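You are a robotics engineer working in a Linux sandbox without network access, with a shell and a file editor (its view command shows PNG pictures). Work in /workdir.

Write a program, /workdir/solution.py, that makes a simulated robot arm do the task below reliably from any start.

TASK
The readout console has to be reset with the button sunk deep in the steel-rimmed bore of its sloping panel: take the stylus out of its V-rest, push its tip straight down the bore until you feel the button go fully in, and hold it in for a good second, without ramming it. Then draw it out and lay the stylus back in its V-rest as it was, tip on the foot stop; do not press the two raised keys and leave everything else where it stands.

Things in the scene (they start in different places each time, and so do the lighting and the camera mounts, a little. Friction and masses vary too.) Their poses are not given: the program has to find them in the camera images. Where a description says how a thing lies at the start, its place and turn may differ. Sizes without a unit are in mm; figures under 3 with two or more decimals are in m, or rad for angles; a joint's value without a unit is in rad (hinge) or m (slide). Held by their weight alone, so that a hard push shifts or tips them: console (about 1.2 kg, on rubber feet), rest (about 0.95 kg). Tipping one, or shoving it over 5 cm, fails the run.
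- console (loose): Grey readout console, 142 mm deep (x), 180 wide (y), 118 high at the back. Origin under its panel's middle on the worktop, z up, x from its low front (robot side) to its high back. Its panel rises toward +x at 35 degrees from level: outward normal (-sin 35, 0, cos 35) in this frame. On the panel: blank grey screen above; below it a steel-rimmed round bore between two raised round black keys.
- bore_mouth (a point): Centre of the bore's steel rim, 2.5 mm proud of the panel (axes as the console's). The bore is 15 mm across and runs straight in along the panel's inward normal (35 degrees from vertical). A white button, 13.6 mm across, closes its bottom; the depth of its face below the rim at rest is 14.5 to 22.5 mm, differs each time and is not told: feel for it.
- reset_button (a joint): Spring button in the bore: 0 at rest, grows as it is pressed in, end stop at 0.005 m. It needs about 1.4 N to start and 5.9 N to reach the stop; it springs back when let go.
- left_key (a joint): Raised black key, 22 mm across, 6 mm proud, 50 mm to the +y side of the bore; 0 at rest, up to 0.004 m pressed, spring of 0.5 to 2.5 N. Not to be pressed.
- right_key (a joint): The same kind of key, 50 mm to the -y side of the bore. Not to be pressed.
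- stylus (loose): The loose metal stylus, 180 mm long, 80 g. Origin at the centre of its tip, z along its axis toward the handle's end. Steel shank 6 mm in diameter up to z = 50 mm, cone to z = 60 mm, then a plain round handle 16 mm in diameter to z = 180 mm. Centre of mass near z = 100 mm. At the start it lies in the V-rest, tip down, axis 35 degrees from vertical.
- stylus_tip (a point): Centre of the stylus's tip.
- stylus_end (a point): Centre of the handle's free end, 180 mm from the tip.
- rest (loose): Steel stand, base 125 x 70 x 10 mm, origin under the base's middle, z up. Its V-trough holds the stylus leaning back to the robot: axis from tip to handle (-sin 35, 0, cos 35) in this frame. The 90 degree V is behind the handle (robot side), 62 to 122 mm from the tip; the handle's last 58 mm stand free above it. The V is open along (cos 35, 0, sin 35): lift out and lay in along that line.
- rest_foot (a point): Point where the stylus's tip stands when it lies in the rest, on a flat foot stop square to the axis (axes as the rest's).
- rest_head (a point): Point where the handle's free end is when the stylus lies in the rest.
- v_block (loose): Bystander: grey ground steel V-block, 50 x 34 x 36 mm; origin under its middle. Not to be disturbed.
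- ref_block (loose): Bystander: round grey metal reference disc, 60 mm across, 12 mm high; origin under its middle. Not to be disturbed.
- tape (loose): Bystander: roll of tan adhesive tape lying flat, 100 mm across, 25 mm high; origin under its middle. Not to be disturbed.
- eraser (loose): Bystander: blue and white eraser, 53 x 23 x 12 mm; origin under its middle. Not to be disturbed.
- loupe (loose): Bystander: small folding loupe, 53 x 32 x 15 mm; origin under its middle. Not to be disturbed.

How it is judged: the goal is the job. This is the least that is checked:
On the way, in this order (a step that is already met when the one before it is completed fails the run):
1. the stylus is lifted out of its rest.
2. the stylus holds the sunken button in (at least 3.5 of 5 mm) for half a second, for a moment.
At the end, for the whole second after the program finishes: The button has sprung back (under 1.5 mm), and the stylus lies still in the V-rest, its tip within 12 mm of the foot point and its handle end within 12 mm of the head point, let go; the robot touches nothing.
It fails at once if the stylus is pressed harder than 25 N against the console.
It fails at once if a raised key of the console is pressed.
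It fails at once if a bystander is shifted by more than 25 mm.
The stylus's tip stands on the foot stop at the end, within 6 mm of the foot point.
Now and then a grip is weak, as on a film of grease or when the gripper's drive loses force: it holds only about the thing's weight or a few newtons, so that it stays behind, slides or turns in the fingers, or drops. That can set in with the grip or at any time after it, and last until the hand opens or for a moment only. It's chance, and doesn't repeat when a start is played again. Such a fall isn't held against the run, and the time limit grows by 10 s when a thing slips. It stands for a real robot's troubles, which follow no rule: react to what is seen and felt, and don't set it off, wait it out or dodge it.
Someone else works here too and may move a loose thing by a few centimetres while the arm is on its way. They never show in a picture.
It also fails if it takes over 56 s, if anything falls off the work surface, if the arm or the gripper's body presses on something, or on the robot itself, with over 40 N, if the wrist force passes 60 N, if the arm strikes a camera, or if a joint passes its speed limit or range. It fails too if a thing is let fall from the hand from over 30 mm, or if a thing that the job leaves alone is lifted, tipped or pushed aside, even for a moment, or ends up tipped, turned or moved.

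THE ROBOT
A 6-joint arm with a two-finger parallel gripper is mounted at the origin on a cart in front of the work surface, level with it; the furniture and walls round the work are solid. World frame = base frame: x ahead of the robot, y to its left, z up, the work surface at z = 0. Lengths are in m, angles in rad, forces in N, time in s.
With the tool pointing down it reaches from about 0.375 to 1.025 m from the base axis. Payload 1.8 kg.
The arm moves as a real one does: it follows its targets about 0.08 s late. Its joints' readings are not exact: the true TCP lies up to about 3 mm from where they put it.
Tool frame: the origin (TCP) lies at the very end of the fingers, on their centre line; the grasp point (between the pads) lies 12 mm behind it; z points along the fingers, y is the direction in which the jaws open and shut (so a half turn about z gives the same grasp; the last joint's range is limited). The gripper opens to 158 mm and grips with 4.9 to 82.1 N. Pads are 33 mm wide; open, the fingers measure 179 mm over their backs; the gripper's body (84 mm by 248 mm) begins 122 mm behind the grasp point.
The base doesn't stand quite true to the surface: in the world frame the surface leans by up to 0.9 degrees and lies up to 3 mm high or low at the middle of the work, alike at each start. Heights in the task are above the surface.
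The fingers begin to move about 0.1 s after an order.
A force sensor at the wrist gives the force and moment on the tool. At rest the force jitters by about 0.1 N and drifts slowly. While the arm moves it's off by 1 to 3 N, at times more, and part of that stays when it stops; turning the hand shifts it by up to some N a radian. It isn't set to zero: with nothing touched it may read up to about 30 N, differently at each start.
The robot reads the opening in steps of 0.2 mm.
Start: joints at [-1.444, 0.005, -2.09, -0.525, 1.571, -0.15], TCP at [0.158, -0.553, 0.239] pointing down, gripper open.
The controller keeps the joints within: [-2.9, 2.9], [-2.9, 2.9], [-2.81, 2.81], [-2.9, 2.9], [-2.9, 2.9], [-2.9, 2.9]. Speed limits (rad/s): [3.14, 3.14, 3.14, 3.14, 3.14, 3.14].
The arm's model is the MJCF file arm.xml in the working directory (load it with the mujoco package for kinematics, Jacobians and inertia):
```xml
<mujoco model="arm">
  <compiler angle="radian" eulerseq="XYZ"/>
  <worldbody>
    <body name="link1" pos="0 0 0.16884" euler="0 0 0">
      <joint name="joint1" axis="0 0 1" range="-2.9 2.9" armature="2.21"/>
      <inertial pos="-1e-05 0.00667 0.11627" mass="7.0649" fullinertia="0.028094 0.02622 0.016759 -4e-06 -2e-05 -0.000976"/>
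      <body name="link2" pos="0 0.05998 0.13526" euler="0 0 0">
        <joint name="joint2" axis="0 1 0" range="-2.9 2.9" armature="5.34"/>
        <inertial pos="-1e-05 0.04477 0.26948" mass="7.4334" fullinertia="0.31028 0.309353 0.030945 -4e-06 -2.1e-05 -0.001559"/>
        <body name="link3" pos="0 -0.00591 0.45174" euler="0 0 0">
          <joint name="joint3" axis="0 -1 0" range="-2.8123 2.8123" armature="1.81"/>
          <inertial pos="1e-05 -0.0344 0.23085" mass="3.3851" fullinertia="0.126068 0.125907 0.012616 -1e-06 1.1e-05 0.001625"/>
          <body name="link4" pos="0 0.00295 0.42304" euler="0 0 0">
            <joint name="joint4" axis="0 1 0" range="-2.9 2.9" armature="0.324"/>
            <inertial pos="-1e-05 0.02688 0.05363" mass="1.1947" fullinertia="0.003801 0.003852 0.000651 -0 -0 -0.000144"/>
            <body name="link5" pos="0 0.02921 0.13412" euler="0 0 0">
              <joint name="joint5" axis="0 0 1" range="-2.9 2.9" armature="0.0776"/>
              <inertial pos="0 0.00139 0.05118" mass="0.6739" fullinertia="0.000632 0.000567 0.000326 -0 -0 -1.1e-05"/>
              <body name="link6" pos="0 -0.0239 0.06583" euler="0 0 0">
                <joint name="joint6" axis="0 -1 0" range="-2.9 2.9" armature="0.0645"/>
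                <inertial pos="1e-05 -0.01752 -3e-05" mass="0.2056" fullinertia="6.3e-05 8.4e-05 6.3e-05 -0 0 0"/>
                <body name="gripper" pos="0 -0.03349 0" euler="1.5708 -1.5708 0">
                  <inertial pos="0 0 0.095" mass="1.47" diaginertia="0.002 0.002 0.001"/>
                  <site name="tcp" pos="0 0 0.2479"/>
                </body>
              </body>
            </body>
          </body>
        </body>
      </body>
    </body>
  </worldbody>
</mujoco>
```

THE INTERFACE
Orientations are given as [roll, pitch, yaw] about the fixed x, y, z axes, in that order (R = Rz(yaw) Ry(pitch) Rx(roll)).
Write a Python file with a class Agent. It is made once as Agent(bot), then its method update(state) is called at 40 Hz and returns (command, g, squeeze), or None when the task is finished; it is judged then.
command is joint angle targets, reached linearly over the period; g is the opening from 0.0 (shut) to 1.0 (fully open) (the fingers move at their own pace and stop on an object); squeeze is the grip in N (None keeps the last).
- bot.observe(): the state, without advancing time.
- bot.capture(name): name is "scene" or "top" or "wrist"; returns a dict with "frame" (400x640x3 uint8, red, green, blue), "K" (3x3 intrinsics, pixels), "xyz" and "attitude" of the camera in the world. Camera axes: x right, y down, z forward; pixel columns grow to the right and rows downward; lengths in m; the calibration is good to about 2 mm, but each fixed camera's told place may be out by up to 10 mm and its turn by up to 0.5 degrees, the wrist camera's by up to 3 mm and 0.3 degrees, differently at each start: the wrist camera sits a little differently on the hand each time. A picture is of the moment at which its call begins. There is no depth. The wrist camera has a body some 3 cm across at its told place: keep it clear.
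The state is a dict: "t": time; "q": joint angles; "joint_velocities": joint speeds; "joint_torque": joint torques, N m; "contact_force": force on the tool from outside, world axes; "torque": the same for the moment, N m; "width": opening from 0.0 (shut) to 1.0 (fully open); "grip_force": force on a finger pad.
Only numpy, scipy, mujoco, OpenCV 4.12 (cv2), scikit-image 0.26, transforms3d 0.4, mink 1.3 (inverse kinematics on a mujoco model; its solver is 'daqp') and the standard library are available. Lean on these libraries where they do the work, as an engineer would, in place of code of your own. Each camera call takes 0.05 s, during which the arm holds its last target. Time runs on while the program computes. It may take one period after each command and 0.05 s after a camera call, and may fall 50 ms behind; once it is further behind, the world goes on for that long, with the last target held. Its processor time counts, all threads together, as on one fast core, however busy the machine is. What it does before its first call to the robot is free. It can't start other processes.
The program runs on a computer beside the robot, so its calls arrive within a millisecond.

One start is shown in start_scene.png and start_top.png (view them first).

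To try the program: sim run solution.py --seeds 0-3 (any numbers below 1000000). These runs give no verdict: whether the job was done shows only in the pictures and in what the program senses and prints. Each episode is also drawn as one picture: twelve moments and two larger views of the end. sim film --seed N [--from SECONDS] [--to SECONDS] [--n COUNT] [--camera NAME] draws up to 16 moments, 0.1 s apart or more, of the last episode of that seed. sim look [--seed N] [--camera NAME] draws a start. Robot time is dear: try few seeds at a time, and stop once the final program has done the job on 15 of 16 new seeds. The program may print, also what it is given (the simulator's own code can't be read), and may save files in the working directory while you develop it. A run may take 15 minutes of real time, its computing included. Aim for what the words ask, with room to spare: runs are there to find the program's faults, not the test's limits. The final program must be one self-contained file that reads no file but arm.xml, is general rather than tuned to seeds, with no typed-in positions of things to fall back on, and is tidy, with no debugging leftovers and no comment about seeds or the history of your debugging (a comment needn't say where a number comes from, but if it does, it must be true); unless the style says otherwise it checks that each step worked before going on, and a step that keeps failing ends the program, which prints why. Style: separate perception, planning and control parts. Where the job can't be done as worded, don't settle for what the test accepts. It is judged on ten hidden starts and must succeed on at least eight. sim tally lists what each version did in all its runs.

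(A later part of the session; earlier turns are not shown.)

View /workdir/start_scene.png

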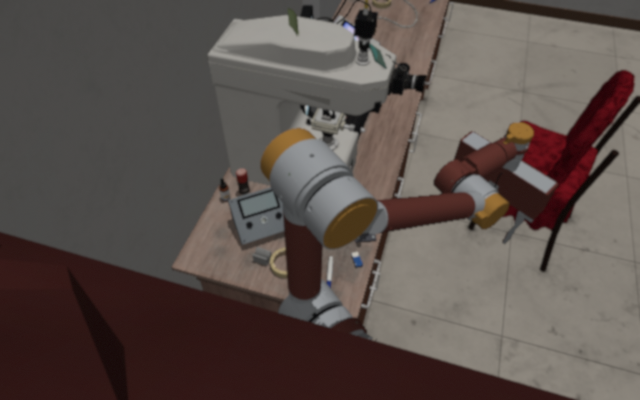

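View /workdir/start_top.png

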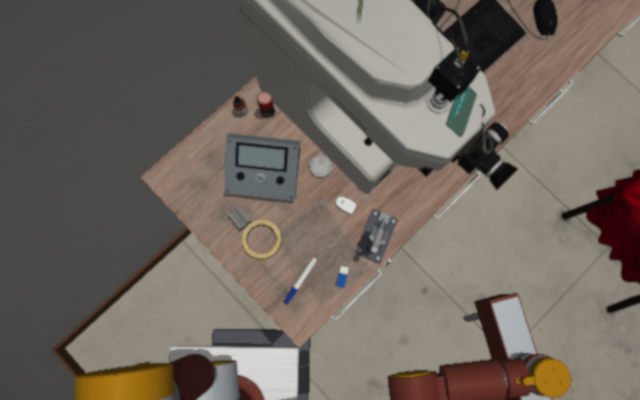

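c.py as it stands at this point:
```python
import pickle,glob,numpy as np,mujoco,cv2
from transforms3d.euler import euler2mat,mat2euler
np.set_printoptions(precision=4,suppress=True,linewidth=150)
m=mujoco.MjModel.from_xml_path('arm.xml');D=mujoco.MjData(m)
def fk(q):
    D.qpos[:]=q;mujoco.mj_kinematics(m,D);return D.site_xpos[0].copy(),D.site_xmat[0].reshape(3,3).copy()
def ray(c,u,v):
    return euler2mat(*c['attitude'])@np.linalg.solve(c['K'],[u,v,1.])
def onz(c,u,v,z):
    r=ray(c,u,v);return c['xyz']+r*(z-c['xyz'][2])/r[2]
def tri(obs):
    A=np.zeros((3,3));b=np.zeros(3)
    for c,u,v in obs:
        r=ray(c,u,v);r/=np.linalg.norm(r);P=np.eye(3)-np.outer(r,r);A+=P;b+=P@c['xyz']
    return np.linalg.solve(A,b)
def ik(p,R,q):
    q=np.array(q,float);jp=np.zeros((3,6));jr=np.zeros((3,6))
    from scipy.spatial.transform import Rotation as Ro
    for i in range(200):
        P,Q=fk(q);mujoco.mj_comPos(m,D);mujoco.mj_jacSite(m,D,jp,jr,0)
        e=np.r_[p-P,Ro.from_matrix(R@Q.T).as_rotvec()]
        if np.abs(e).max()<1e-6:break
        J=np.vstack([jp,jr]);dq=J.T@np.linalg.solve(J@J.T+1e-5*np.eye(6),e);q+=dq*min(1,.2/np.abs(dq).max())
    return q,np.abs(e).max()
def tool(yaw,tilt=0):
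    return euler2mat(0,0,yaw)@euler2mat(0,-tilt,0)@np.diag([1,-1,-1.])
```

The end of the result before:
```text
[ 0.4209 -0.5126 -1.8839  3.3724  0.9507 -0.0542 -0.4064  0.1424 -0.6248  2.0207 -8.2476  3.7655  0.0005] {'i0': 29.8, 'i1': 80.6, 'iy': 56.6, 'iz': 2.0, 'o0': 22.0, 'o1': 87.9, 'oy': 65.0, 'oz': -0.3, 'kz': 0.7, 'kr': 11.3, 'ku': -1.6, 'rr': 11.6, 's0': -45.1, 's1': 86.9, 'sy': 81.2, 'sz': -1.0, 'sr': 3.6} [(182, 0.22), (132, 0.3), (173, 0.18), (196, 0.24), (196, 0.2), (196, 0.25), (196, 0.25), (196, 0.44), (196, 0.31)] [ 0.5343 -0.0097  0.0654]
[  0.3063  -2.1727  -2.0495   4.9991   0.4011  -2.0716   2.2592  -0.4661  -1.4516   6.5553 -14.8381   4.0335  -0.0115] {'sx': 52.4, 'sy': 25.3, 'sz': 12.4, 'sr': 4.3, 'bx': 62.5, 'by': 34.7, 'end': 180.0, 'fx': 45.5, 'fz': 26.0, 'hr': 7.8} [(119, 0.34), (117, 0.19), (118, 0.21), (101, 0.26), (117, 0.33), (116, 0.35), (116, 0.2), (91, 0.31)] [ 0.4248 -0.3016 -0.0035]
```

```bash
cd /workdir; cat > p2.py <<'E'
exec(open('p1.py').read().split('class Agent')[0])
class Agent:
    def __init__(s,bot):
        s.bot=bot;s.st=bot.observe();s.q=s.st['q'].copy();s.gen=s.run();s.log=[];s.tr=[];s.g=1.;s.sq=40
    def snap(s,n=10):
        for i in range(n): yield
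        s.log.append(dict(st=s.bot.observe(),**{n:s.bot.capture(n) for n in ('wrist','top','scene')}))
    def go(s,p,R,T):
        q1=ik(np.array(p),R,s.q);q0=s.q.copy();n=int(T*40)
        for i in range(n):
            u=(i+1)/n;s.q=q0+(q1-q0)*(10*u**3-15*u**4+6*u**5);yield
    def push(s,d,dist,v,F):
        p,R=fk(s.q);f0=s.st['contact_force'];x=0
        while x<dist and np.linalg.norm(s.st['contact_force']-f0)<F:
            x+=v/40;s.q=ik(p+d*x,R,s.q);yield
        print('push',s.st['t'],x,s.st['contact_force']-f0)
    def run(s):
        Rr=euler2mat(0,0,-.4156);o=np.array([.4235,-.3013,-.0035]);a=np.array([-.5736,0,.8192]);n=np.array([.8192,0,.5736]);z=np.array([0,0,1.])
        G=o+Rr@([.045,0,.025]+.148*a)-.012*z;T=tool(-.4156);off=G-(o+Rr@[.045,0,.025])
        yield from s.snap(0)
        s.g=.4
        yield from s.go([.2,-.42,.3],tool(-1.0),1.)
        yield from s.go(G+.07*z,T,1.2);yield from s.snap()
        yield from s.go(G,T,1.);yield from s.snap()
        s.g=0
        yield from s.snap(40)
        yield from s.go(G+Rr@(.02*n+.015*a),T,.8);yield from s.snap()
        yield from s.go(G+Rr@(.02*n)+.08*z,T,.8);yield from s.snap()
        Rc=euler2mat(0,0,.255);b=np.array([.5343,-.0097,.0654]);Tc=tool(.255);B=b+Rc@Rr.T@off
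        yield from s.go([.40,-.15,.25],tool(-.1),1);yield from s.snap()
        yield from s.go(B+Rc@a*.04,Tc,1);yield from s.snap()
        yield from s.go(B+Rc@a*.008,Tc,.7);yield from s.snap()
        yield from s.push(-Rc@a,.022,.012,4)
        yield from s.push(-Rc@a,.02,.004,9);yield from s.snap(50)
        yield from s.go(B+Rc@a*.04,Tc,1);yield from s.snap()
        yield from s.go(G+Rr@(.02*n)+.08*z,T,1.5)
        yield from s.go(G+Rr@(.02*n+.01*a),T,.8);yield from s.snap()
        yield from s.go(G+Rr@(.004*n+.004*a),T,.6);yield from s.snap()
        yield from s.push(-Rr@n,.008,.004,2.5)
        yield from s.push(-Rr@a,.008,.004,2.5)
        s.g=.4;yield from s.snap(30)
        yield from s.go(G+.07*z,T,1.);yield from s.snap()
        pickle.dump((s.log,s.tr),open('d/ex_%d.pkl'%(time.time()*10),'wb'))
    def update(s,st):
        s.st=st;s.tr.append((s.q.copy(),st))
        try: next(s.gen)
        except StopIteration: return None
        return s.q,s.g,s.sq
E
sim run p2.py --seeds 1; python -c "import matplotlib" ; python -c "
from c import *
L,tr=pickle.load(open(sorted(glob.glob('d/ex*'))[-1],'rb'))
ims=[cv2.resize(l['wrist']['frame'][30:300,190:400,::-1],None,fx=1.8,fy=1.8,interpolation=cv2.INTER_CUBIC) for l in L];print(len(L))
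cv2.imwrite('m.png',np.vstack([np.hstack(ims[i:i+5]) for i in (0,5,10)]))
for q,s in tr[::4]: print('%.2f'%s['t'],s['contact_force'].round(2),s['torque'].round(3),'%.1f %.1f'%(s['width']*158,s['grip_force']),((fk(q)[0]-fk(s['q'])[0])*1e3).round(1))
"
```

View /workdir/m.png

```text
seed 1: ran (28.6 s)
  peaks (forces smoothed over 0.04 s; joint_speed as a share of its limit): {'wrist_N': 11.74, 'joint_speed': 0.25}
  printed:
    push 13.45 0.022200000000000032 [-0.1497792  -0.37329654  0.40222357]
    push 16.1 0.010599999999999991 [-5.94340161 -0.29426344  8.16010037]
    push 24.025 0.005700000000000002 [ 1.23585379 -1.79563921  1.38560695]
    push 25.0 0.0038999999999999972 [-1.89500329  1.14222559  3.2855015 ]
seed 1 drawn, picture: /workdir/pics/film_4_1.png
1 run
15
0.00 [ 0.57 -4.03 -1.77] [0.02  0.005 0.015] 158.1 0.0 [0. 0. 0.]
0.25 [ 0.66 -4.4  -2.02] [-0.049  0.001  0.009] 158.1 0.0 [0.5 1.2 0.9]
0.35 [ 0.09 -5.03 -2.84] [-0.141  0.027 -0.001] 139.5 0.0 [3.7 5.5 5.7]
0.45 [-0.5  -5.5  -2.08] [-0.165  0.071  0.014] 110.8 0.0 [ 6.2 12.   7.5]
0.55 [ 0.41 -4.02 -1.37] [-0.104  0.053  0.014] 81.0 0.0 [ 7.1 16.8  8.1]
0.65 [ 0.69 -4.25 -2.99] [-0.024  0.002  0.01 ] 65.4 0.0 [ 6.8 19.3  8. ]
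0.75 [ 1.03 -3.27 -3.14] [0.023 0.    0.017] 63.5 0.0 [ 5.5 19.5  5.7]
0.85 [ 0.31 -3.54 -1.53] [ 0.109 -0.025 -0.018] 63.2 0.0 [ 3.7 16.7  2.7]
0.95 [ 0.99 -2.62 -1.32] [ 0.161 -0.022 -0.005] 63.2 0.0 [ 2.  11.7 -0.2]
1.05 [ 0.38 -2.98 -0.66] [0.163 0.003 0.004] 63.2 0.0 [ 0.7  6.3 -2.4]
1.15 [ 0.5  -3.13 -1.85] [0.113 0.003 0.002] 63.2 0.0 [ 0.1  2.1 -2.5]
1.25 [ 0.35 -4.24 -2.04] [ 0.016  0.052 -0.01 ] 63.2 0.0 [ 1.4  1.  -1.4]
1.35 [-0.42 -4.79 -0.73] [-0.043  0.11  -0.022] 63.2 0.0 [ 5.9  1.7 -3.8]
1.45 [ 0.13 -3.73 -1.69] [-0.009  0.154 -0.008] 63.2 0.0 [11.7  3.1 -6.4]
1.55 [-0.69 -4.14 -1.04] [-0.047  0.15  -0.02 ] 63.2 0.0 [17.   6.5 -8.9]
1.65 [-1.03 -3.38 -1.72] [-0.077  0.12  -0.017] 63.2 0.0 [ 20.7  10.1 -10.7]
1.75 [-0.15 -4.19 -2.17] [-0.053  0.034 -0.016] 63.2 0.0 [ 21.7  13.3 -11.4]
1.85 [ 1.6  -3.62  0.4 ] [-0.015 -0.034 -0.029] 63.2 0.0 [ 20.   14.9 -10.8]
1.95 [ 2.65 -2.85 -2.81] [ 0.036 -0.077 -0.017] 63.2 0.0 [16.4 14.2 -9. ]
2.05 [ 1.58 -2.71 -2.13] [ 0.097 -0.1   -0.024] 63.2 0.0 [11.8 11.  -6.4]
2.15 [ 1.8  -1.48 -2.88] [ 0.125 -0.09  -0.026] 63.2 0.0 [ 7.2  6.2 -3.5]
2.25 [ 2.21 -2.06 -2.84] [ 0.15  -0.072 -0.032] 63.2 0.0 [ 3.2  1.4 -0.9]
2.35 [ 1.11 -2.95 -2.15] [ 0.077 -0.03  -0.04 ] 63.2 0.0 [ 0.4 -0.7 -0. ]
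2.45 [ 0.38 -3.9  -1.66] [-0.005  0.059 -0.034] 63.2 0.0 [-0.1 -0.1 -0.5]
2.55 [ 0.41 -3.36 -2.08] [ 0.024  0.041 -0.039] 63.2 0.0 [-0.3 -0.2 -0.5]
2.80 [ 0.55 -3.36 -1.76] [ 0.06   0.018 -0.034] 63.2 0.0 [-0.3 -0.2 -0.3]
2.90 [ 0.25 -3.35 -1.84] [ 0.051  0.034 -0.038] 63.2 0.0 [-0.1 -0.4 -1.5]
3.00 [-0.08 -3.87 -0.86] [ 0.008  0.045 -0.041] 63.2 0.0 [-0.4  0.  -4.9]
3.10 [ 0.29 -3.7  -1.17] [ 0.042  0.052 -0.037] 63.2 0.0 [-0.3 -0.1 -7.5]
3.20 [ 1.3  -3.58 -2.01] [ 0.027  0.032 -0.051] 63.2 0.0 [-0.2 -0.3 -8.7]
3.30 [ 0.36 -3.76 -1.91] [ 0.004  0.021 -0.031] 63.2 0.0 [-0.3 -0.1 -8.7]
3.40 [ 0.79 -4.13 -1.77] [ 0.005  0.03  -0.051] 63.2 0.0 [-0.2 -0.1 -7.3]
3.50 [ 0.42 -3.38 -2.81] [ 0.034  0.036 -0.033] 63.2 0.0 [-0.1 -0.3 -4.7]
3.60 [ 0.64 -3.62 -3.31] [ 0.029  0.032 -0.049] 63.2 0.0 [ 0.2 -0.6 -1.7]
3.70 [ 0.49 -3.76 -2.8 ] [ 0.039  0.043 -0.028] 63.2 0.0 [ 0.2 -0.6  0.1]
3.80 [ 0.74 -3.45 -2.15] [ 0.035  0.052 -0.029] 63.2 0.0 [-0.3 -0.1  0.2]
3.90 [ 0.21 -3.55 -1.89] [ 0.002  0.025 -0.021] 63.2 0.0 [-0.4  0.1 -0. ]
4.00 [ 0.54 -3.32 -1.92] [ 0.021  0.026 -0.031] 63.2 0.0 [-0.4  0.  -0. ]
4.25 [ 0.56 -3.73 -2.05] [ 0.025  0.037 -0.05 ] 63.2 0.0 [-0.5  0.  -0. ]
4.35 [ 0.12 -3.34 -1.77] [ 0.041  0.043 -0.029] 44.6 0.0 [-0.1 -0.3  0.3]
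4.45 [-1.48 -6.48 -1.28] [-0.494  0.16  -0.044] 16.0 4.0 [0.4 0.3 0.3]
4.55 [ 0.52 -5.09 -1.85] [-0.416  0.07  -0.066] 15.3 39.9 [0.2 0.4 0.1]
4.65 [ 0.27 -5.26 -1.3 ] [-0.35   0.099 -0.053] 15.3 39.9 [0.3 0.5 0.1]
4.75 [ 0.31 -4.76 -1.12] [-0.365  0.12  -0.07 ] 15.3 39.9 [0.3 0.5 0.1]
4.85 [ 0.34 -4.83 -1.16] [-0.345  0.139 -0.053] 15.3 39.9 [0.3 0.5 0.1]
4.95 [ 0.23 -5.06 -0.99] [-0.341  0.131 -0.061] 15.3 39.9 [0.3 0.5 0.1]
5.05 [ 0.1  -4.93 -0.95] [-0.345  0.143 -0.047] 15.3 39.9 [0.3 0.5 0.1]
5.15 [ 0.1 -4.9 -0.8] [-0.335  0.142 -0.063] 15.3 39.9 [0.3 0.5 0.1]
5.40 [ 0.1  -5.05 -0.95] [-0.316  0.145 -0.059] 15.3 39.9 [0.4 0.4 0.5]
5.50 [ 0.93 -5.74 -2.62] [-0.48  -0.067 -0.052] 15.3 39.9 [1.1 0.  2.4]
5.60 [ 0.5  -5.14 -2.86] [-0.52  -0.098 -0.047] 15.3 39.8 [ 3.  -1.3  5.1]
5.70 [ 0.29 -3.12 -3.97] [ 0.119  0.081 -0.035] 15.3 39.9 [ 4.1 -2.6  6.9]
5.80 [ 0.68 -4.08 -2.81] [-0.004  0.053 -0.056] 15.3 39.9 [ 3.3 -0.4  5.2]
5.90 [ 0.39 -3.45 -2.41] [ 0.01   0.033 -0.028] 15.3 39.9 [1.8 0.6 2.8]
6.00 [-0.03 -4.09 -2.21] [ 0.041  0.025 -0.04 ] 15.3 39.9 [1.  0.6 1.1]
6.10 [ 0.57 -3.59 -2.25] [ 0.039  0.041 -0.022] 15.3 39.9 [0.5 0.4 0. ]
6.20 [ 0.35 -3.36 -2.86] [ 0.048  0.051 -0.037] 15.3 39.9 [ 0.5 -0.   0.3]
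6.30 [ 0.65 -3.68 -2.87] [ 0.038  0.03  -0.048] 15.3 39.9 [ 0.2 -0.2  0.1]
6.55 [ 0.41 -3.44 -3.05] [ 0.047  0.081 -0.038] 15.3 39.9 [ 0.2 -0.3  0.3]
6.65 [ 0.67 -3.74 -3.16] [ 0.02   0.023 -0.04 ] 15.3 39.9 [ 0.6 -0.5  2.8]
6.75 [ 0.53 -3.33 -4.15] [ 0.079  0.074 -0.046] 15.3 39.9 [ 2.2 -1.8  8. ]
6.85 [ 0.46 -3.26 -4.12] [ 0.023  0.064 -0.035] 15.3 39.9 [ 2.1 -1.5 10.8]
6.95 [-0.28 -3.47 -2.88] [ 0.013  0.044 -0.02 ] 15.3 39.9 [ 1.4 -0.7 11.3]
7.05 [ 1.34 -3.86 -2.95] [ 0.029  0.04  -0.027] 15.3 39.9 [0.4 0.2 9.1]
7.15 [ 0.55 -2.84 -1.6 ] [ 0.026  0.027 -0.038] 15.3 39.9 [-0.6  0.8  4.4]
7.25 [ 0.51 -3.85 -1.59] [ 0.037  0.031 -0.036] 15.3 39.9 [-0.9  0.8 -0. ]
7.35 [ 0.2  -4.12 -2.31] [ 0.033  0.045 -0.038] 15.3 39.9 [-0.2  0.1 -0.5]
7.45 [ 0.44 -3.52 -3.01] [ 0.062  0.089 -0.052] 15.3 39.9 [ 0.3 -0.4  0.2]
7.55 [ 0.37 -4.05 -2.5 ] [-0.005  0.068 -0.038] 15.3 39.9 [ 0.1 -0.1 -0.2]
7.80 [ 0.39 -3.62 -2.74] [ 0.049  0.072 -0.028] 15.3 39.9 [0.5 0.8 0.5]
7.90 [ 0.57 -5.16 -3.21] [-0.119  0.039 -0.044] 15.3 39.9 [0.6 6.6 1.5]
8.00 [ 0.51 -5.14 -2.23] [-0.157  0.005 -0.045] 15.3 39.9 [-0.  13.4  1.2]
8.10 [ 0.06 -4.56 -2.42] [-0.077  0.017 -0.049] 15.3 39.9 [-0.3 17.6  1.7]
8.20 [ 0.87 -2.83 -3.82] [-0.016  0.049 -0.038] 15.3 39.9 [-1.  19.   2.2]
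8.30 [ 0.16 -2.38 -1.69] [ 0.066  0.01  -0.039] 15.3 39.9 [-2.6 18.1  1. ]
8.40 [ 1.38 -2.76 -2.06] [ 0.157  0.034 -0.026] 15.3 39.9 [-3.3 14.3 -0.2]
8.50 [ 0.78 -2.22 -2.82] [ 0.195  0.07  -0.038] 15.3 39.9 [-3.1  8.9 -1.4]
8.60 [ 0.07 -1.42 -2.78] [ 0.198  0.069 -0.046] 15.3 39.9 [-2.2  3.4 -2. ]
8.70 [ 0.31 -2.76 -2.9 ] [ 0.13   0.094 -0.045] 15.3 39.9 [-1.  -0.1 -1.4]
8.80 [ 0.27 -3.98 -3.29] [-0.037  0.093 -0.065] 15.3 39.9 [-0.4 -0.2 -0.7]
8.90 [ 0.63 -3.57 -2.43] [ 0.027  0.037 -0.045] 15.3 39.9 [-0.6 -0.3 -0.9]
9.15 [ 0.81 -3.39 -2.6 ] [ 0.04   0.058 -0.038] 15.3 39.9 [-0.5 -0.3 -0.8]
9.25 [ 0.74 -3.91 -2.54] [-0.027  0.065 -0.05 ] 15.3 39.9 [ 1.1  2.2 -1.4]
9.35 [-0.25 -4.83 -1.91] [-0.062  0.123 -0.052] 15.3 39.9 [ 4.   6.3 -3. ]
9.45 [-0.2  -4.33 -2.65] [-0.127  0.083 -0.052] 15.3 39.9 [ 5.6 10.5 -3.9]
9.55 [ 0.92 -3.8  -2.01] [-0.098  0.07  -0.06 ] 15.3 39.9 [ 5.6 13.6 -5.1]
9.65 [ 1.02 -4.39 -2.74] [-0.009  0.026 -0.06 ] 15.3 39.9 [ 5.2 14.5 -5.1]
9.75 [ 0.77 -3.05 -2.1 ] [ 0.064  0.016 -0.055] 15.3 39.9 [ 4.2 13.1 -4.2]
9.85 [ 0.8  -2.87 -2.57] [ 0.101  0.008 -0.053] 15.3 39.9 [ 3.2  9.5 -2.6]
9.95 [ 0.63 -2.4  -3.75] [ 0.153  0.052 -0.054] 15.3 39.9 [ 2.5  4.7 -0.8]
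10.05 [ 1.26 -2.21 -2.57] [ 0.116  0.04  -0.061] 15.3 39.9 [1.4 0.8 0.3]
10.15 [ 0.82 -3.28 -2.49] [ 0.038  0.052 -0.053] 15.3 39.9 [ 0.4 -0.3  0.1]
10.25 [ 0.83 -3.67 -2.66] [ 0.014  0.044 -0.048] 15.3 39.9 [ 0.1 -0.1 -0.1]
10.35 [ 0.51 -3.87 -2.65] [-0.013  0.081 -0.048] 15.3 39.9 [ 0.1 -0.1 -0.1]
10.60 [ 0.75 -3.67 -2.6 ] [-0.001  0.085 -0.047] 15.3 39.9 [ 0.3  0.1 -0.8]
10.70 [ 0.25 -3.94 -1.81] [-0.026  0.09  -0.041] 15.3 39.9 [ 1.2  0.9 -3.1]
10.80 [-0.11 -3.01 -2.32] [ 0.032  0.086 -0.044] 15.3 39.9 [ 2.5  1.2 -4.7]
10.90 [ 0.63 -3.25 -2.17] [ 0.021  0.058 -0.061] 15.3 39.9 [ 3.1  1.3 -4.7]
11.00 [ 0.78 -4.04 -2.96] [ 0.016  0.015 -0.055] 15.3 39.9 [ 2.8  1.  -3.1]
11.10 [ 0.64 -3.41 -3.23] [ 0.019  0.026 -0.054] 15.3 39.9 [ 1.8  0.4 -0.7]
11.20 [ 0.81 -3.45 -3.14] [ 0.008  0.019 -0.049] 15.3 39.9 [0.7 0.  0.8]
11.30 [ 0.36 -3.51 -2.51] [-0.012  0.061 -0.07 ] 15.3 39.9 [-0.1  0.   0.3]
11.40 [ 0.46 -3.74 -3.03] [-0.01   0.097 -0.051] 15.3 39.9 [0.2 0.  0.6]
11.65 [ 0.7  -3.77 -2.8 ] [ 0.001  0.078 -0.063] 15.3 39.9 [ 0.3  0.1 -0.1]
11.75 [ 0.31 -3.66 -2.77] [-0.019  0.115 -0.045] 15.3 39.9 [ 0.4  0.4 -1.3]
11.85 [ 0.4  -3.91 -2.2 ] [-0.022  0.069 -0.075] 15.3 39.9 [-0.1  0.4 -1.9]
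11.95 [ 0.43 -3.74 -2.75] [ 0.014  0.09  -0.061] 15.3 39.9 [ 0.2  0.3 -1.4]
12.05 [ 0.66 -3.73 -2.7 ] [ 0.016  0.068 -0.06 ] 15.3 39.9 [ 0.3  0.3 -1.1]
12.15 [ 0.47 -3.51 -3.01] [ 0.026  0.062 -0.053] 15.3 39.9 [ 0.6  0.2 -0.6]
12.25 [ 0.7  -3.31 -2.63] [-0.003  0.04  -0.056] 15.3 39.9 [ 0.5  0.2 -0.7]
12.35 [ 0.72 -3.74 -2.7 ] [ 0.017  0.067 -0.051] 15.3 39.9 [ 0.4  0.2 -0.7]
12.45 [ 0.53 -3.62 -2.29] [ 0.018  0.058 -0.076] 15.3 39.9 [ 0.4  0.2 -0.7]
12.55 [ 0.6  -3.43 -2.28] [ 0.009  0.048 -0.064] 15.3 39.9 [ 0.3  0.2 -0.7]
12.65 [ 0.49 -3.19 -2.19] [-0.     0.067 -0.068] 15.3 39.9 [ 0.3  0.3 -0.8]
12.75 [ 0.23 -3.63 -2.25] [-0.002  0.031 -0.067] 15.3 39.9 [ 0.3  0.3 -0.8]
12.85 [ 0.68 -3.13 -2.65] [ 0.008  0.053 -0.044] 15.3 39.9 [ 0.7  0.1 -0.4]
12.95 [ 0.58 -3.25 -2.19] [ 0.017  0.034 -0.044] 15.3 39.9 [ 0.6  0.2 -0.5]
13.05 [ 0.3  -3.5  -2.44] [ 0.015  0.036 -0.046] 15.3 39.9 [ 0.6  0.2 -0.5]
13.15 [ 0.33 -3.48 -2.53] [ 0.013  0.05  -0.073] 15.3 39.9 [ 0.6  0.2 -0.5]
13.25 [ 0.71 -3.26 -2.5 ] [ 0.012  0.04  -0.054] 15.3 39.9 [ 0.6  0.2 -0.5]
13.35 [ 0.84 -3.36 -2.59] [ 0.001  0.038 -0.056] 15.3 39.9 [ 0.6  0.2 -0.5]
13.45 [ 0.59 -3.82 -2.53] [ 0.024  0.052 -0.04 ] 15.3 39.9 [ 0.6  0.2 -0.5]
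13.55 [ 0.74 -3.35 -2.76] [ 0.008  0.054 -0.057] 15.3 39.9 [0.4 0.1 0.1]
13.65 [ 0.93 -3.28 -2.66] [ 0.015  0.062 -0.069] 15.3 39.9 [ 0.3 -0.1 -0. ]
13.75 [ 0.64 -3.43 -2.63] [ 0.019  0.066 -0.067] 15.3 39.9 [ 0.3 -0.  -0.1]
13.85 [ 0.66 -3.24 -3.03] [ 0.013  0.053 -0.048] 15.3 39.9 [ 0.3 -0.  -0.1]
13.95 [ 0.46 -3.32 -2.85] [ 0.015  0.056 -0.048] 15.3 39.9 [ 0.3 -0.  -0.1]
14.05 [ 0.72 -3.3  -2.78] [ 0.023  0.053 -0.051] 15.3 39.9 [ 0.3 -0.  -0. ]
14.15 [ 0.76 -3.37 -2.8 ] [ 0.02   0.065 -0.054] 15.3 39.9 [ 0.3 -0.  -0. ]
14.25 [ 0.58 -3.32 -2.49] [-0.009  0.05  -0.055] 15.3 39.9 [ 0.4 -0.  -0. ]
14.35 [ 0.58 -3.48 -2.68] [ 0.002  0.053 -0.062] 15.3 39.9 [ 0.4 -0.1 -0. ]
14.45 [ 0.08 -3.33 -2.77] [ 0.006  0.058 -0.048] 15.3 39.9 [ 0.4 -0.1  0. ]
14.55 [ 0.34 -3.3  -2.88] [ 0.016  0.052 -0.052] 15.3 39.9 [ 0.4 -0.1  0. ]
14.65 [ 0.5  -3.59 -2.7 ] [ 0.012  0.059 -0.059] 15.3 39.9 [ 0.4 -0.1  0. ]
14.75 [-0.18 -3.6  -1.66] [ 0.02   0.289 -0.024] 15.3 39.9 [ 0.4  0.  -0. ]
14.85 [-0.7  -3.3  -1.15] [ 0.03   0.343 -0.026] 15.3 39.9 [ 0.4  0.  -0. ]
14.95 [-0.77 -3.44 -1.06] [ 0.023  0.41  -0.032] 15.3 39.9 [ 0.4  0.1 -0. ]
15.05 [-1.16 -3.23 -0.78] [ 0.026  0.449 -0.031] 15.3 39.9 [ 0.4  0.1 -0. ]
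15.15 [-1.28 -3.77 -0.59] [ 0.038  0.498 -0.036] 15.3 39.9 [ 0.4  0.1 -0. ]
15.25 [-1.37 -3.43 -0.39] [ 0.046  0.548 -0.038] 15.3 39.9 [ 0.4  0.1 -0. ]
15.35 [-1.34 -3.6   0.23] [ 0.043  0.582 -0.026] 15.3 39.9 [ 0.5  0.1 -0. ]
15.45 [-1.62 -3.85  0.45] [ 0.032  0.641 -0.024] 15.3 39.9 [0.5 0.1 0. ]
15.55 [-1.88 -3.71  0.66] [ 0.044  0.697 -0.006] 15.3 39.9 [0.5 0.1 0. ]
15.65 [-2.08 -3.81  0.79] [ 0.01   0.735 -0.026] 15.3 39.9 [0.5 0.1 0. ]
15.75 [-2.53 -3.61  1.03] [-0.015  0.795 -0.007] 15.3 39.9 [0.5 0.1 0. ]
15.85 [-2.52 -3.67  1.74] [-0.022  0.837 -0.025] 15.3 39.9 [0.5 0.1 0. ]
15.95 [-2.8  -3.93  1.83] [-0.025  0.879 -0.021] 15.3 39.9 [0.5 0.1 0. ]
16.05 [-4.31 -3.94  3.77] [-0.023  1.28  -0.004] 15.3 39.9 [0.6 0.3 0. ]
16.15 [-6.33 -4.05  7.01] [-0.012  1.93   0.034] 15.3 39.9 [ 0.4  0.5 -0. ]
16.25 [-6.85 -4.17  7.29] [-0.002  1.994  0.035] 15.3 39.9 [ 0.4  0.5 -0. ]
16.35 [-6.96 -4.21  7.35] [-0.002  2.017  0.044] 15.3 39.9 [0.4 0.5 0. ]
16.45 [-6.8  -4.17  7.39] [-0.008  2.016  0.038] 15.3 39.9 [ 0.4  0.5 -0. ]
16.55 [-7.17 -3.93  7.33] [0.008 2.013 0.042] 15.3 39.9 [ 0.4  0.5 -0. ]
16.65 [-6.84 -4.08  7.45] [0.006 2.027 0.046] 15.3 39.9 [ 0.4  0.5 -0. ]
16.75 [-7.11 -4.06  7.66] [-0.009  2.017  0.044] 15.3 39.9 [ 0.4  0.5 -0. ]
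16.85 [-7.08 -4.11  7.48] [-0.008  2.018  0.041] 15.3 39.9 [ 0.4  0.5 -0. ]
16.95 [-7.19 -4.32  7.46] [-0.01   2.007  0.053] 15.3 39.9 [ 0.4  0.5 -0. ]
17.05 [-6.95 -4.18  7.54] [-0.007  2.005  0.05 ] 15.3 39.9 [ 0.4  0.5 -0. ]
17.15 [-6.76 -4.14  7.37] [0.002 2.011 0.041] 15.3 39.9 [ 0.4  0.5 -0. ]
17.25 [-6.82 -4.14  7.38] [-0.001  2.025  0.045] 15.3 39.9 [ 0.4  0.5 -0. ]
17.35 [-6.95 -4.09  7.22] [0.009 2.013 0.061] 15.3 39.9 [ 0.4  0.5 -0. ]
17.60 [-6.85 -4.25  7.56] [0.013 2.02  0.031] 15.3 39.9 [0.2 0.4 0.5]
17.70 [-5.98 -3.95  6.1 ] [-0.005  1.842  0.038] 15.3 39.9 [-1.3 -0.2  3.2]
17.80 [-1.11 -4.33 -0.66] [-0.309  0.435 -0.106] 15.3 39.9 [-2.8 -1.9  6.8]
17.90 [ 1.36 -1.74 -3.65] [ 0.169  0.013 -0.047] 15.3 39.9 [-3.7 -5.1  8.7]
18.00 [ 1.04 -3.23 -2.62] [ 0.028  0.008 -0.075] 15.3 39.9 [-5.  -4.8  8.5]
18.10 [ 1.35 -3.71 -2.61] [-0.034  0.063 -0.06 ] 15.3 39.9 [-5.5 -4.5  7.6]
18.20 [ 0.86 -3.54 -2.11] [-0.003  0.081 -0.064] 15.3 39.9 [-5.  -4.2  6. ]
18.30 [ 0.64 -2.97 -2.35] [ 0.024  0.08  -0.067] 15.3 39.9 [-3.9 -3.9  3.7]
18.40 [ 0.61 -3.69 -2.41] [-0.002  0.106 -0.064] 15.3 39.9 [-2.  -2.9  1.6]
18.50 [ 0.08 -3.55 -2.2 ] [-0.002  0.078 -0.061] 15.3 39.9 [-0.7 -2.   0.2]
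18.60 [ 0.39 -3.41 -3.03] [-0.003  0.049 -0.04 ] 15.3 39.9 [-0.1 -1.4  0.4]
18.70 [ 0.79 -3.44 -2.74] [ 0.006  0.064 -0.055] 15.3 39.9 [ 0.  -0.7  0.4]
18.95 [ 0.91 -3.51 -3.08] [-0.006  0.059 -0.048] 15.3 39.9 [ 0.  -0.2  0.3]
19.05 [ 0.71 -2.89 -3.14] [ 0.07   0.057 -0.058] 15.3 39.9 [ 0.3 -1.8  0.3]
19.15 [ 0.29 -3.13 -3.79] [ 0.111  0.082 -0.047] 15.3 39.9 [ 0.9 -5.3 -0.1]
19.25 [ 1.16 -2.45 -1.77] [ 0.153  0.063 -0.036] 15.3 39.9 [ 0.7 -9.3 -1.5]
19.35 [ 0.4  -2.34 -3.38] [ 0.132  0.078 -0.043] 15.3 39.9 [  1.  -13.5  -0.8]
19.45 [ 0.85 -3.13 -2.45] [ 0.133  0.058 -0.052] 15.3 39.9 [  0.7 -17.5  -0.3]
19.55 [ 1.02 -2.99 -3.23] [ 0.087  0.021 -0.046] 15.3 39.9 [ -0.5 -20.5  -0.2]
19.65 [ 0.1  -3.6  -2.38] [ 0.064  0.008 -0.04 ] 15.3 39.9 [ -1.9 -22.   -0.2]
19.75 [ 0.75 -4.81 -2.45] [ 0.021  0.008 -0.063] 15.3 39.9 [ -3.3 -21.9  -0.2]
19.85 [ 0.91 -4.13 -3.12] [-0.018  0.017 -0.039] 15.3 39.9 [ -4.3 -20.   -0.2]
19.95 [ 0.71 -4.4  -2.93] [-0.063  0.053 -0.036] 15.3 39.9 [ -4.4 -16.6  -0.3]
20.05 [-0.28 -4.52 -2.81] [-0.089  0.08  -0.049] 15.3 39.9 [ -3.6 -12.3  -0.3]
20.15 [-0.26 -4.73 -2.33] [-0.103  0.091 -0.045] 15.3 39.9 [-2.1 -7.6 -0.4]
20.25 [ 0.64 -4.48 -2.72] [-0.101  0.098 -0.041] 15.3 39.9 [-0.5 -3.4 -0.3]
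20.35 [ 0.5  -4.39 -2.99] [-0.045  0.083 -0.047] 15.3 39.9 [ 0.7 -0.8  0.1]
20.45 [ 0.9  -3.53 -3.15] [ 0.026  0.05  -0.024] 15.3 39.9 [ 1.  -0.4  0.2]
20.55 [ 0.21 -3.47 -2.76] [ 0.067  0.105 -0.029] 15.3 39.9 [ 0.7 -0.3 -3. ]
20.65 [ 1.09 -4.32 -0.46] [-0.021 -0.028 -0.042] 15.3 39.9 [ -2.5   2.5 -11.7]
20.75 [ 0.73 -3.77 -2.45] [ 0.048  0.03  -0.043] 15.3 39.9 [ -3.1   2.4 -14.7]
20.85 [ 0.51 -4.01 -3.08] [ 0.051  0.032 -0.044] 15.3 39.9 [ -2.7   1.7 -13.9]
20.95 [ 0.63 -4.38 -3.65] [ 0.041  0.044 -0.038] 15.3 39.9 [ -2.7   1.9 -11.3]
21.05 [ 0.54 -3.79 -3.91] [ 0.031  0.063 -0.034] 15.3 39.9 [-1.8  1.2 -6.4]
21.15 [ 0.65 -3.61 -4.57] [ 0.051  0.063 -0.038] 15.3 39.9 [-1.   0.7 -2. ]
21.25 [ 0.88 -3.66 -3.51] [ 0.06   0.048 -0.028] 15.3 39.9 [-0.8  0.7 -0.6]
21.35 [ 0.85 -3.78 -2.5 ] [-0.001  0.016 -0.04 ] 15.3 39.9 [-1.1  1.2 -1.1]
21.45 [ 0.74 -3.56 -2.7 ] [ 0.058  0.036 -0.033] 15.3 39.9 [-0.6  0.5 -0.4]
21.70 [ 0.74 -3.78 -2.39] [ 0.017  0.021 -0.041] 15.3 39.9 [-0.3  0.2 -0.2]
21.80 [ 1.09 -3.66 -2.14] [ 0.01   0.01  -0.042] 15.3 39.9 [-1.4  0.9 -2.3]
21.90 [ 0.37 -4.03 -1.75] [ 0.011  0.034 -0.039] 15.3 39.9 [-2.4  1.5 -4.4]
22.00 [ 0.44 -3.82 -3.02] [ 0.037  0.063 -0.039] 15.3 39.9 [-1.9  0.9 -3.5]
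22.10 [ 0.54 -3.24 -3.08] [ 0.034  0.086 -0.039] 15.3 39.9 [-0.5 -0.  -1.3]
22.20 [ 0.4  -3.68 -2.85] [ 0.037  0.082 -0.034] 15.3 39.9 [ 0.3 -0.3  0.1]
22.30 [ 0.92 -3.79 -2.37] [ 0.018  0.03  -0.054] 15.3 39.9 [-0.1  0.1 -0.1]
22.40 [ 0.42 -3.44 -2.81] [ 0.036  0.064 -0.036] 15.3 39.9 [ 0. -0. -0.]
22.65 [ 0.42 -3.79 -2.68] [ 0.022  0.049 -0.04 ] 15.3 39.9 [-0.2  0.1 -0.2]
22.75 [ 0.66 -3.62 -2.58] [ 0.035  0.044 -0.038] 15.3 39.9 [-0.5  0.2 -0.4]
22.85 [ 0.84 -3.83 -2.65] [ 0.014  0.071 -0.034] 15.3 39.9 [-0.5  0.1 -0.4]
22.95 [ 0.92 -3.23 -2.29] [ 0.031  0.04  -0.021] 15.3 39.9 [-0.5 -0.1 -0.2]
23.05 [ 0.46 -3.37 -2.77] [ 0.02   0.068 -0.039] 15.3 39.9 [-0.2  0.1 -0. ]
23.15 [ 0.31 -3.57 -2.4 ] [ 0.027  0.033 -0.039] 15.3 39.9 [-0.2  0.1  0. ]
23.25 [ 0.65 -3.66 -2.46] [ 0.035  0.048 -0.037] 15.3 39.9 [-0.1  0.   0.1]
23.35 [ 0.52 -3.69 -2.48] [ 0.032  0.042 -0.045] 15.3 39.9 [-0.1  0.   0.2]
23.45 [ 0.7  -3.36 -2.52] [ 0.034  0.045 -0.037] 15.3 39.9 [-0.1 -0.   0.3]
23.55 [ 0.89 -3.64 -2.36] [-0.024  0.014 -0.042] 15.3 39.9 [-0.1  0.   0.3]
23.65 [ 0.65 -4.02 -2.39] [-0.081 -0.019 -0.025] 15.3 39.9 [-0.2  0.2  0.2]
23.75 [ 1.09 -4.27 -2.2 ] [-0.196 -0.074 -0.034] 15.3 39.9 [-0.3  0.4  0.1]
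23.85 [ 1.43 -5.05 -1.86] [-0.313 -0.122 -0.059] 15.3 39.9 [-0.4  0.6  0. ]
23.95 [ 1.64 -4.94 -1.66] [-0.471 -0.208 -0.059] 15.3 39.9 [-0.4  0.8 -0.1]
24.05 [ 1.66 -5.93 -1.41] [-0.655 -0.285 -0.065] 15.3 39.9 [-0.3  0.9 -0.2]
24.15 [ 1.74 -6.15 -1.36] [-0.693 -0.255 -0.065] 15.3 39.9 [-0.   0.9 -0.5]
24.25 [ 1.48 -5.86 -1.03] [-0.623 -0.188 -0.062] 15.3 39.9 [ 0.2  0.8 -0.8]
24.35 [ 1.15 -5.77 -0.92] [-0.554 -0.11  -0.06 ] 15.3 39.9 [ 0.4  0.7 -1.1]
24.45 [ 0.68 -5.47 -1.55] [-0.496  0.011 -0.057] 15.3 39.9 [ 0.5  0.6 -1.4]
24.55 [ 1.19 -5.27 -1.79] [-0.468 -0.04  -0.053] 15.3 39.9 [ 0.4  0.5 -1.5]
24.65 [ 1.17 -5.38 -1.39] [-0.6   -0.107 -0.057] 15.3 39.9 [ 0.4  0.7 -1.2]
24.75 [ 1.48 -5.95 -1.17] [-0.723 -0.15  -0.072] 15.3 39.9 [ 0.6  0.8 -0.9]
24.85 [ 1.62 -6.4  -0.6 ] [-0.7   -0.152 -0.064] 15.3 39.9 [ 0.7  0.7 -0.5]
24.95 [ 1.34 -5.57 -1.19] [-0.576 -0.165 -0.046] 15.3 39.9 [0.9 0.2 0.1]
25.05 [-1.64 -2.96  4.29] [ 0.185  0.604 -0.041] 15.3 39.9 [0.9 0.2 0.1]
25.15 [ 1.72 -3.47 -1.43] [ 0.042 -0.067 -0.032] 21.8 0.0 [ 0.7 -0.7  0.8]
25.25 [ 0.89 -3.78 -1.57] [-0.013  0.005 -0.055] 47.9 0.0 [ 1.  -0.7  1.2]
25.35 [ 0.48 -3.62 -2.29] [ 0.048  0.04  -0.025] 61.4 0.0 [ 1.1 -1.   1.4]
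25.45 [ 0.98 -3.96 -1.37] [-0.004 -0.008 -0.038] 63.0 0.0 [ 0.8 -0.6  1. ]
25.55 [ 0.3  -3.86 -2.78] [ 0.02   0.087 -0.04 ] 63.2 0.0 [ 1.  -0.8  1.3]
25.65 [ 0.88 -3.82 -1.62] [-0.009  0.014 -0.038] 63.2 0.0 [ 0.6 -0.7  0.9]
25.75 [ 0.74 -3.31 -2.21] [ 0.046  0.047 -0.029] 63.2 0.0 [ 0.8 -1.1  1.2]
26.00 [ 0.69 -3.59 -1.72] [ 0.018  0.011 -0.016] 63.2 0.0 [ 0.7 -1.   1.6]
26.10 [ 0.77 -3.45 -2.44] [ 0.036  0.066 -0.047] 63.2 0.0 [ 0.3 -0.4  4.1]
26.20 [ 0.68 -3.38 -2.83] [ 0.004  0.044 -0.033] 63.2 0.0 [ 0.4 -0.3  7.4]
26.30 [ 0.44 -4.07 -2.7 ] [-0.002  0.079 -0.037] 63.2 0.0 [ 0.7 -0.5  9.5]
26.40 [ 0.41 -4.05 -2.5 ] [ 0.016  0.038 -0.036] 63.2 0.0 [ 0.   0.3 10. ]
26.50 [ 0.88 -3.45 -2.77] [ 0.037  0.019 -0.033] 63.2 0.0 [-0.4  0.8  9.7]
26.60 [ 0.73 -3.14 -1.86] [ 0.016  0.025 -0.023] 63.2 0.0 [-1.   1.1  7.7]
26.70 [ 0.06 -3.7  -1.21] [ 0.006  0.02  -0.037] 63.2 0.0 [-1.3  1.3  4.6]
26.80 [ 0.18 -4.05 -0.78] [ 0.029  0.045 -0.037] 63.2 0.0 [-1.   0.9  1.7]
26.90 [ 0.59 -3.4  -1.03] [ 0.019  0.042 -0.03 ] 63.2 0.0 [-0.4  0.3  0.2]
27.00 [ 0.8  -3.74 -2.  ] [ 0.018  0.046 -0.033] 63.2 0.0 [ 0.1 -0.3  0.6]
27.10 [ 0.68 -3.85 -1.92] [ 0.027  0.023 -0.033] 63.2 0.0 [ 0.2 -0.2  0.5]
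Traceback (most recent call last):
  File "<string>", line 1, in <module>
    import matplotlib
ModuleNotFoundError: No module named 'matplotlib'
```

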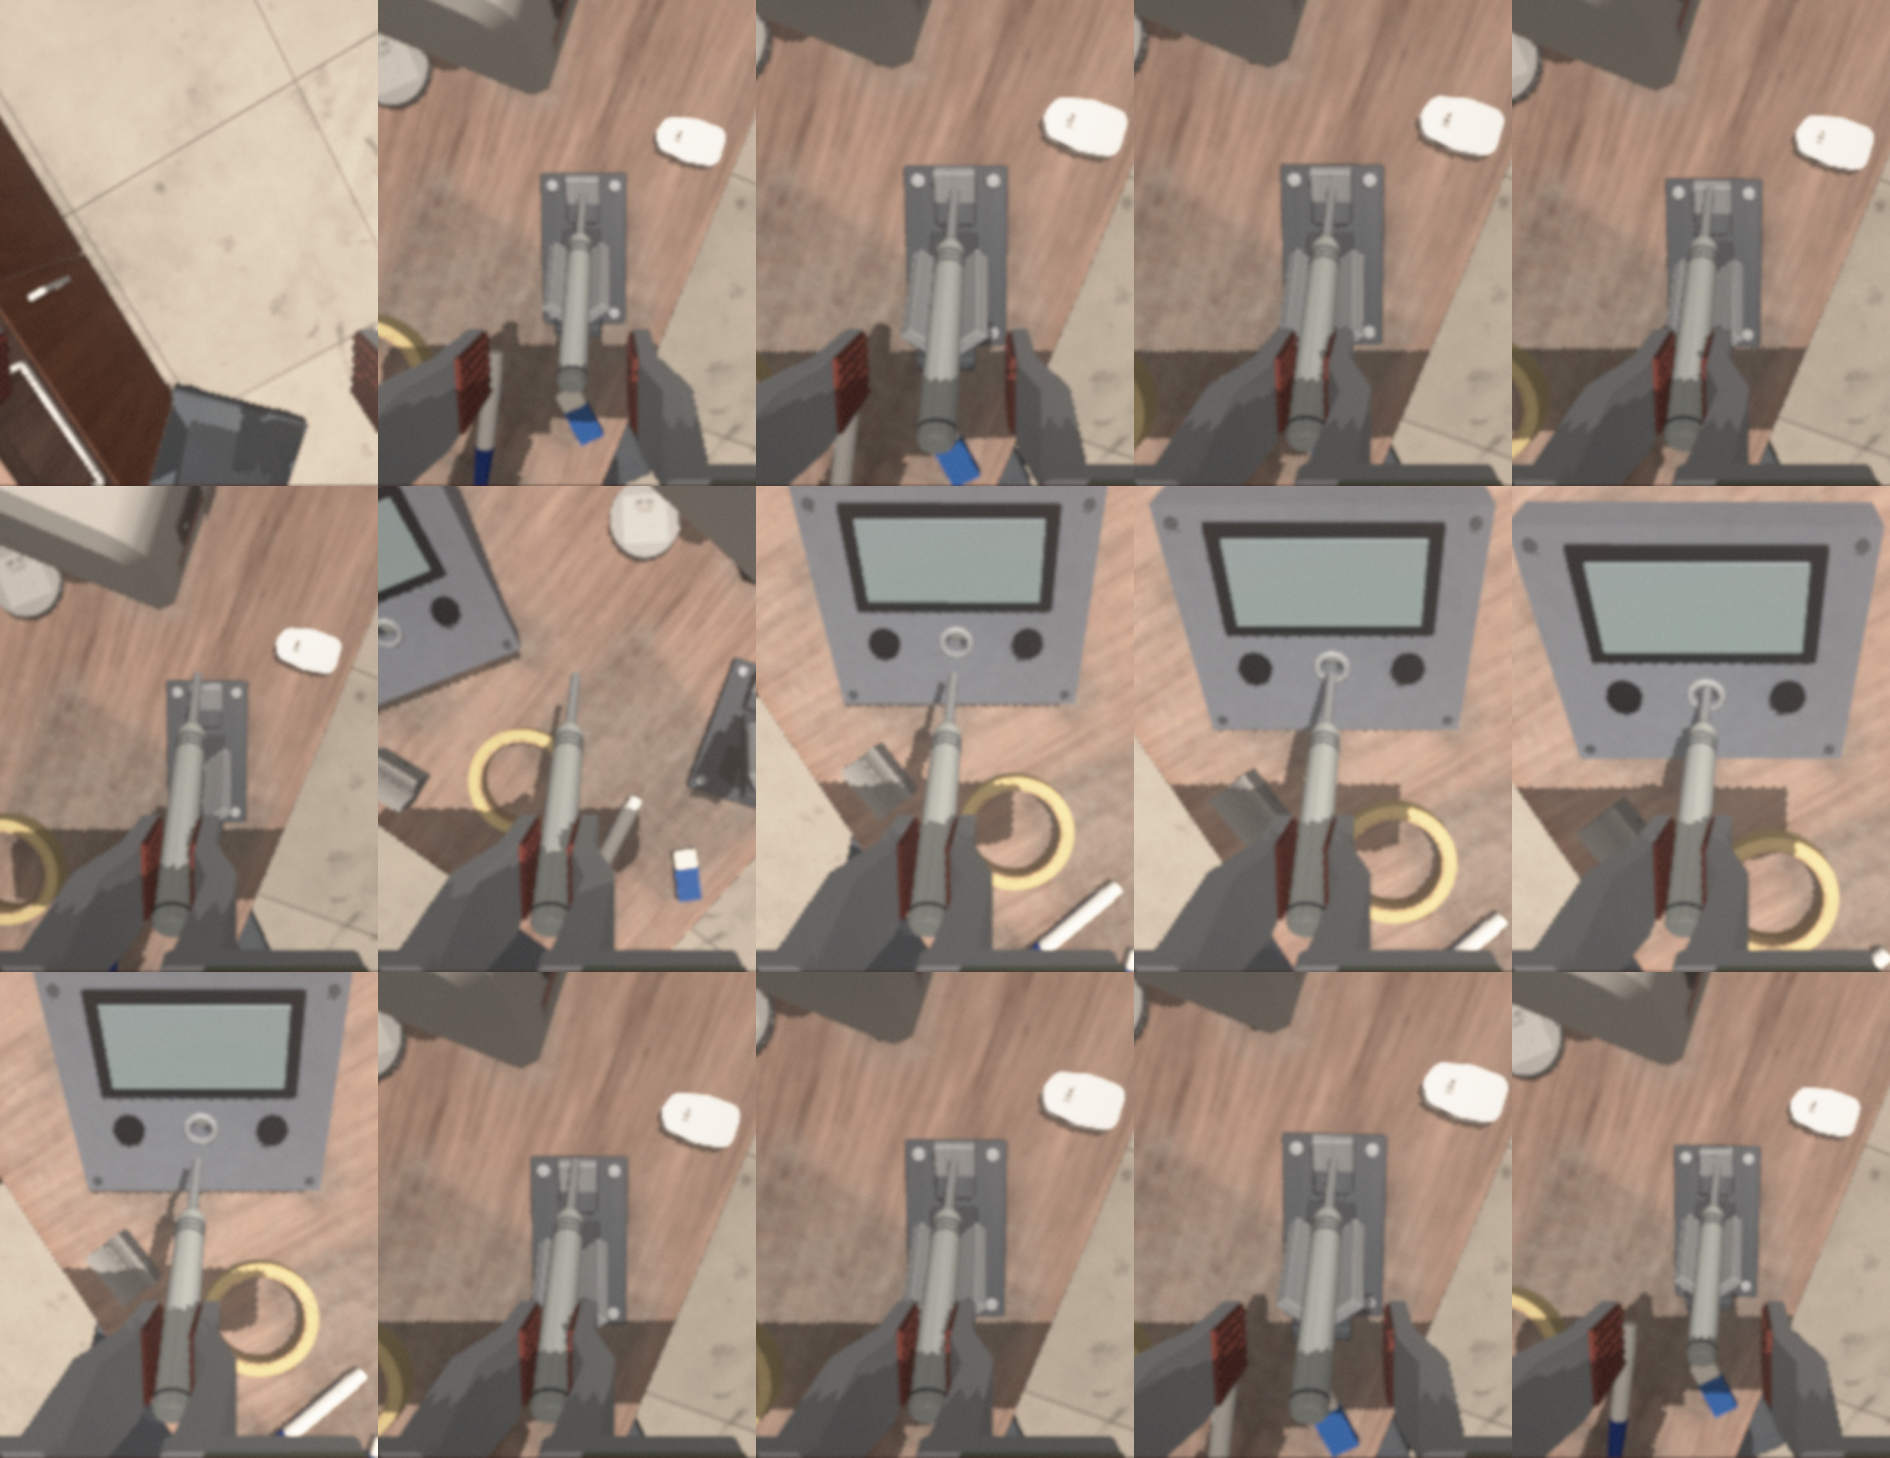

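```bash
cd /workdir; python -c "
from c import *
L,tr=pickle.load(open(sorted(glob.glob('d/ex*'))[-1],'rb'))
S=[pickle.load(open(f,'rb')) for f in sorted(glob.glob('d/start*'))]
def crop(d,x,y,w,h,s): return cv2.resize(d['wrist']['frame'][y:y+h,x:x+w,::-1],None,fx=s,fy=s,interpolation=cv2.INTER_CUBIC)
a=np.vstack([np.hstack([crop(d,145,200,70,80,8),crop(d,365,200,70,80,8)]) for d in S])
b=crop(L[6],260,130,70,160,8)
cv2.imwrite('m.png',np.hstack([a,b]))
"
```

View /workdir/m.png

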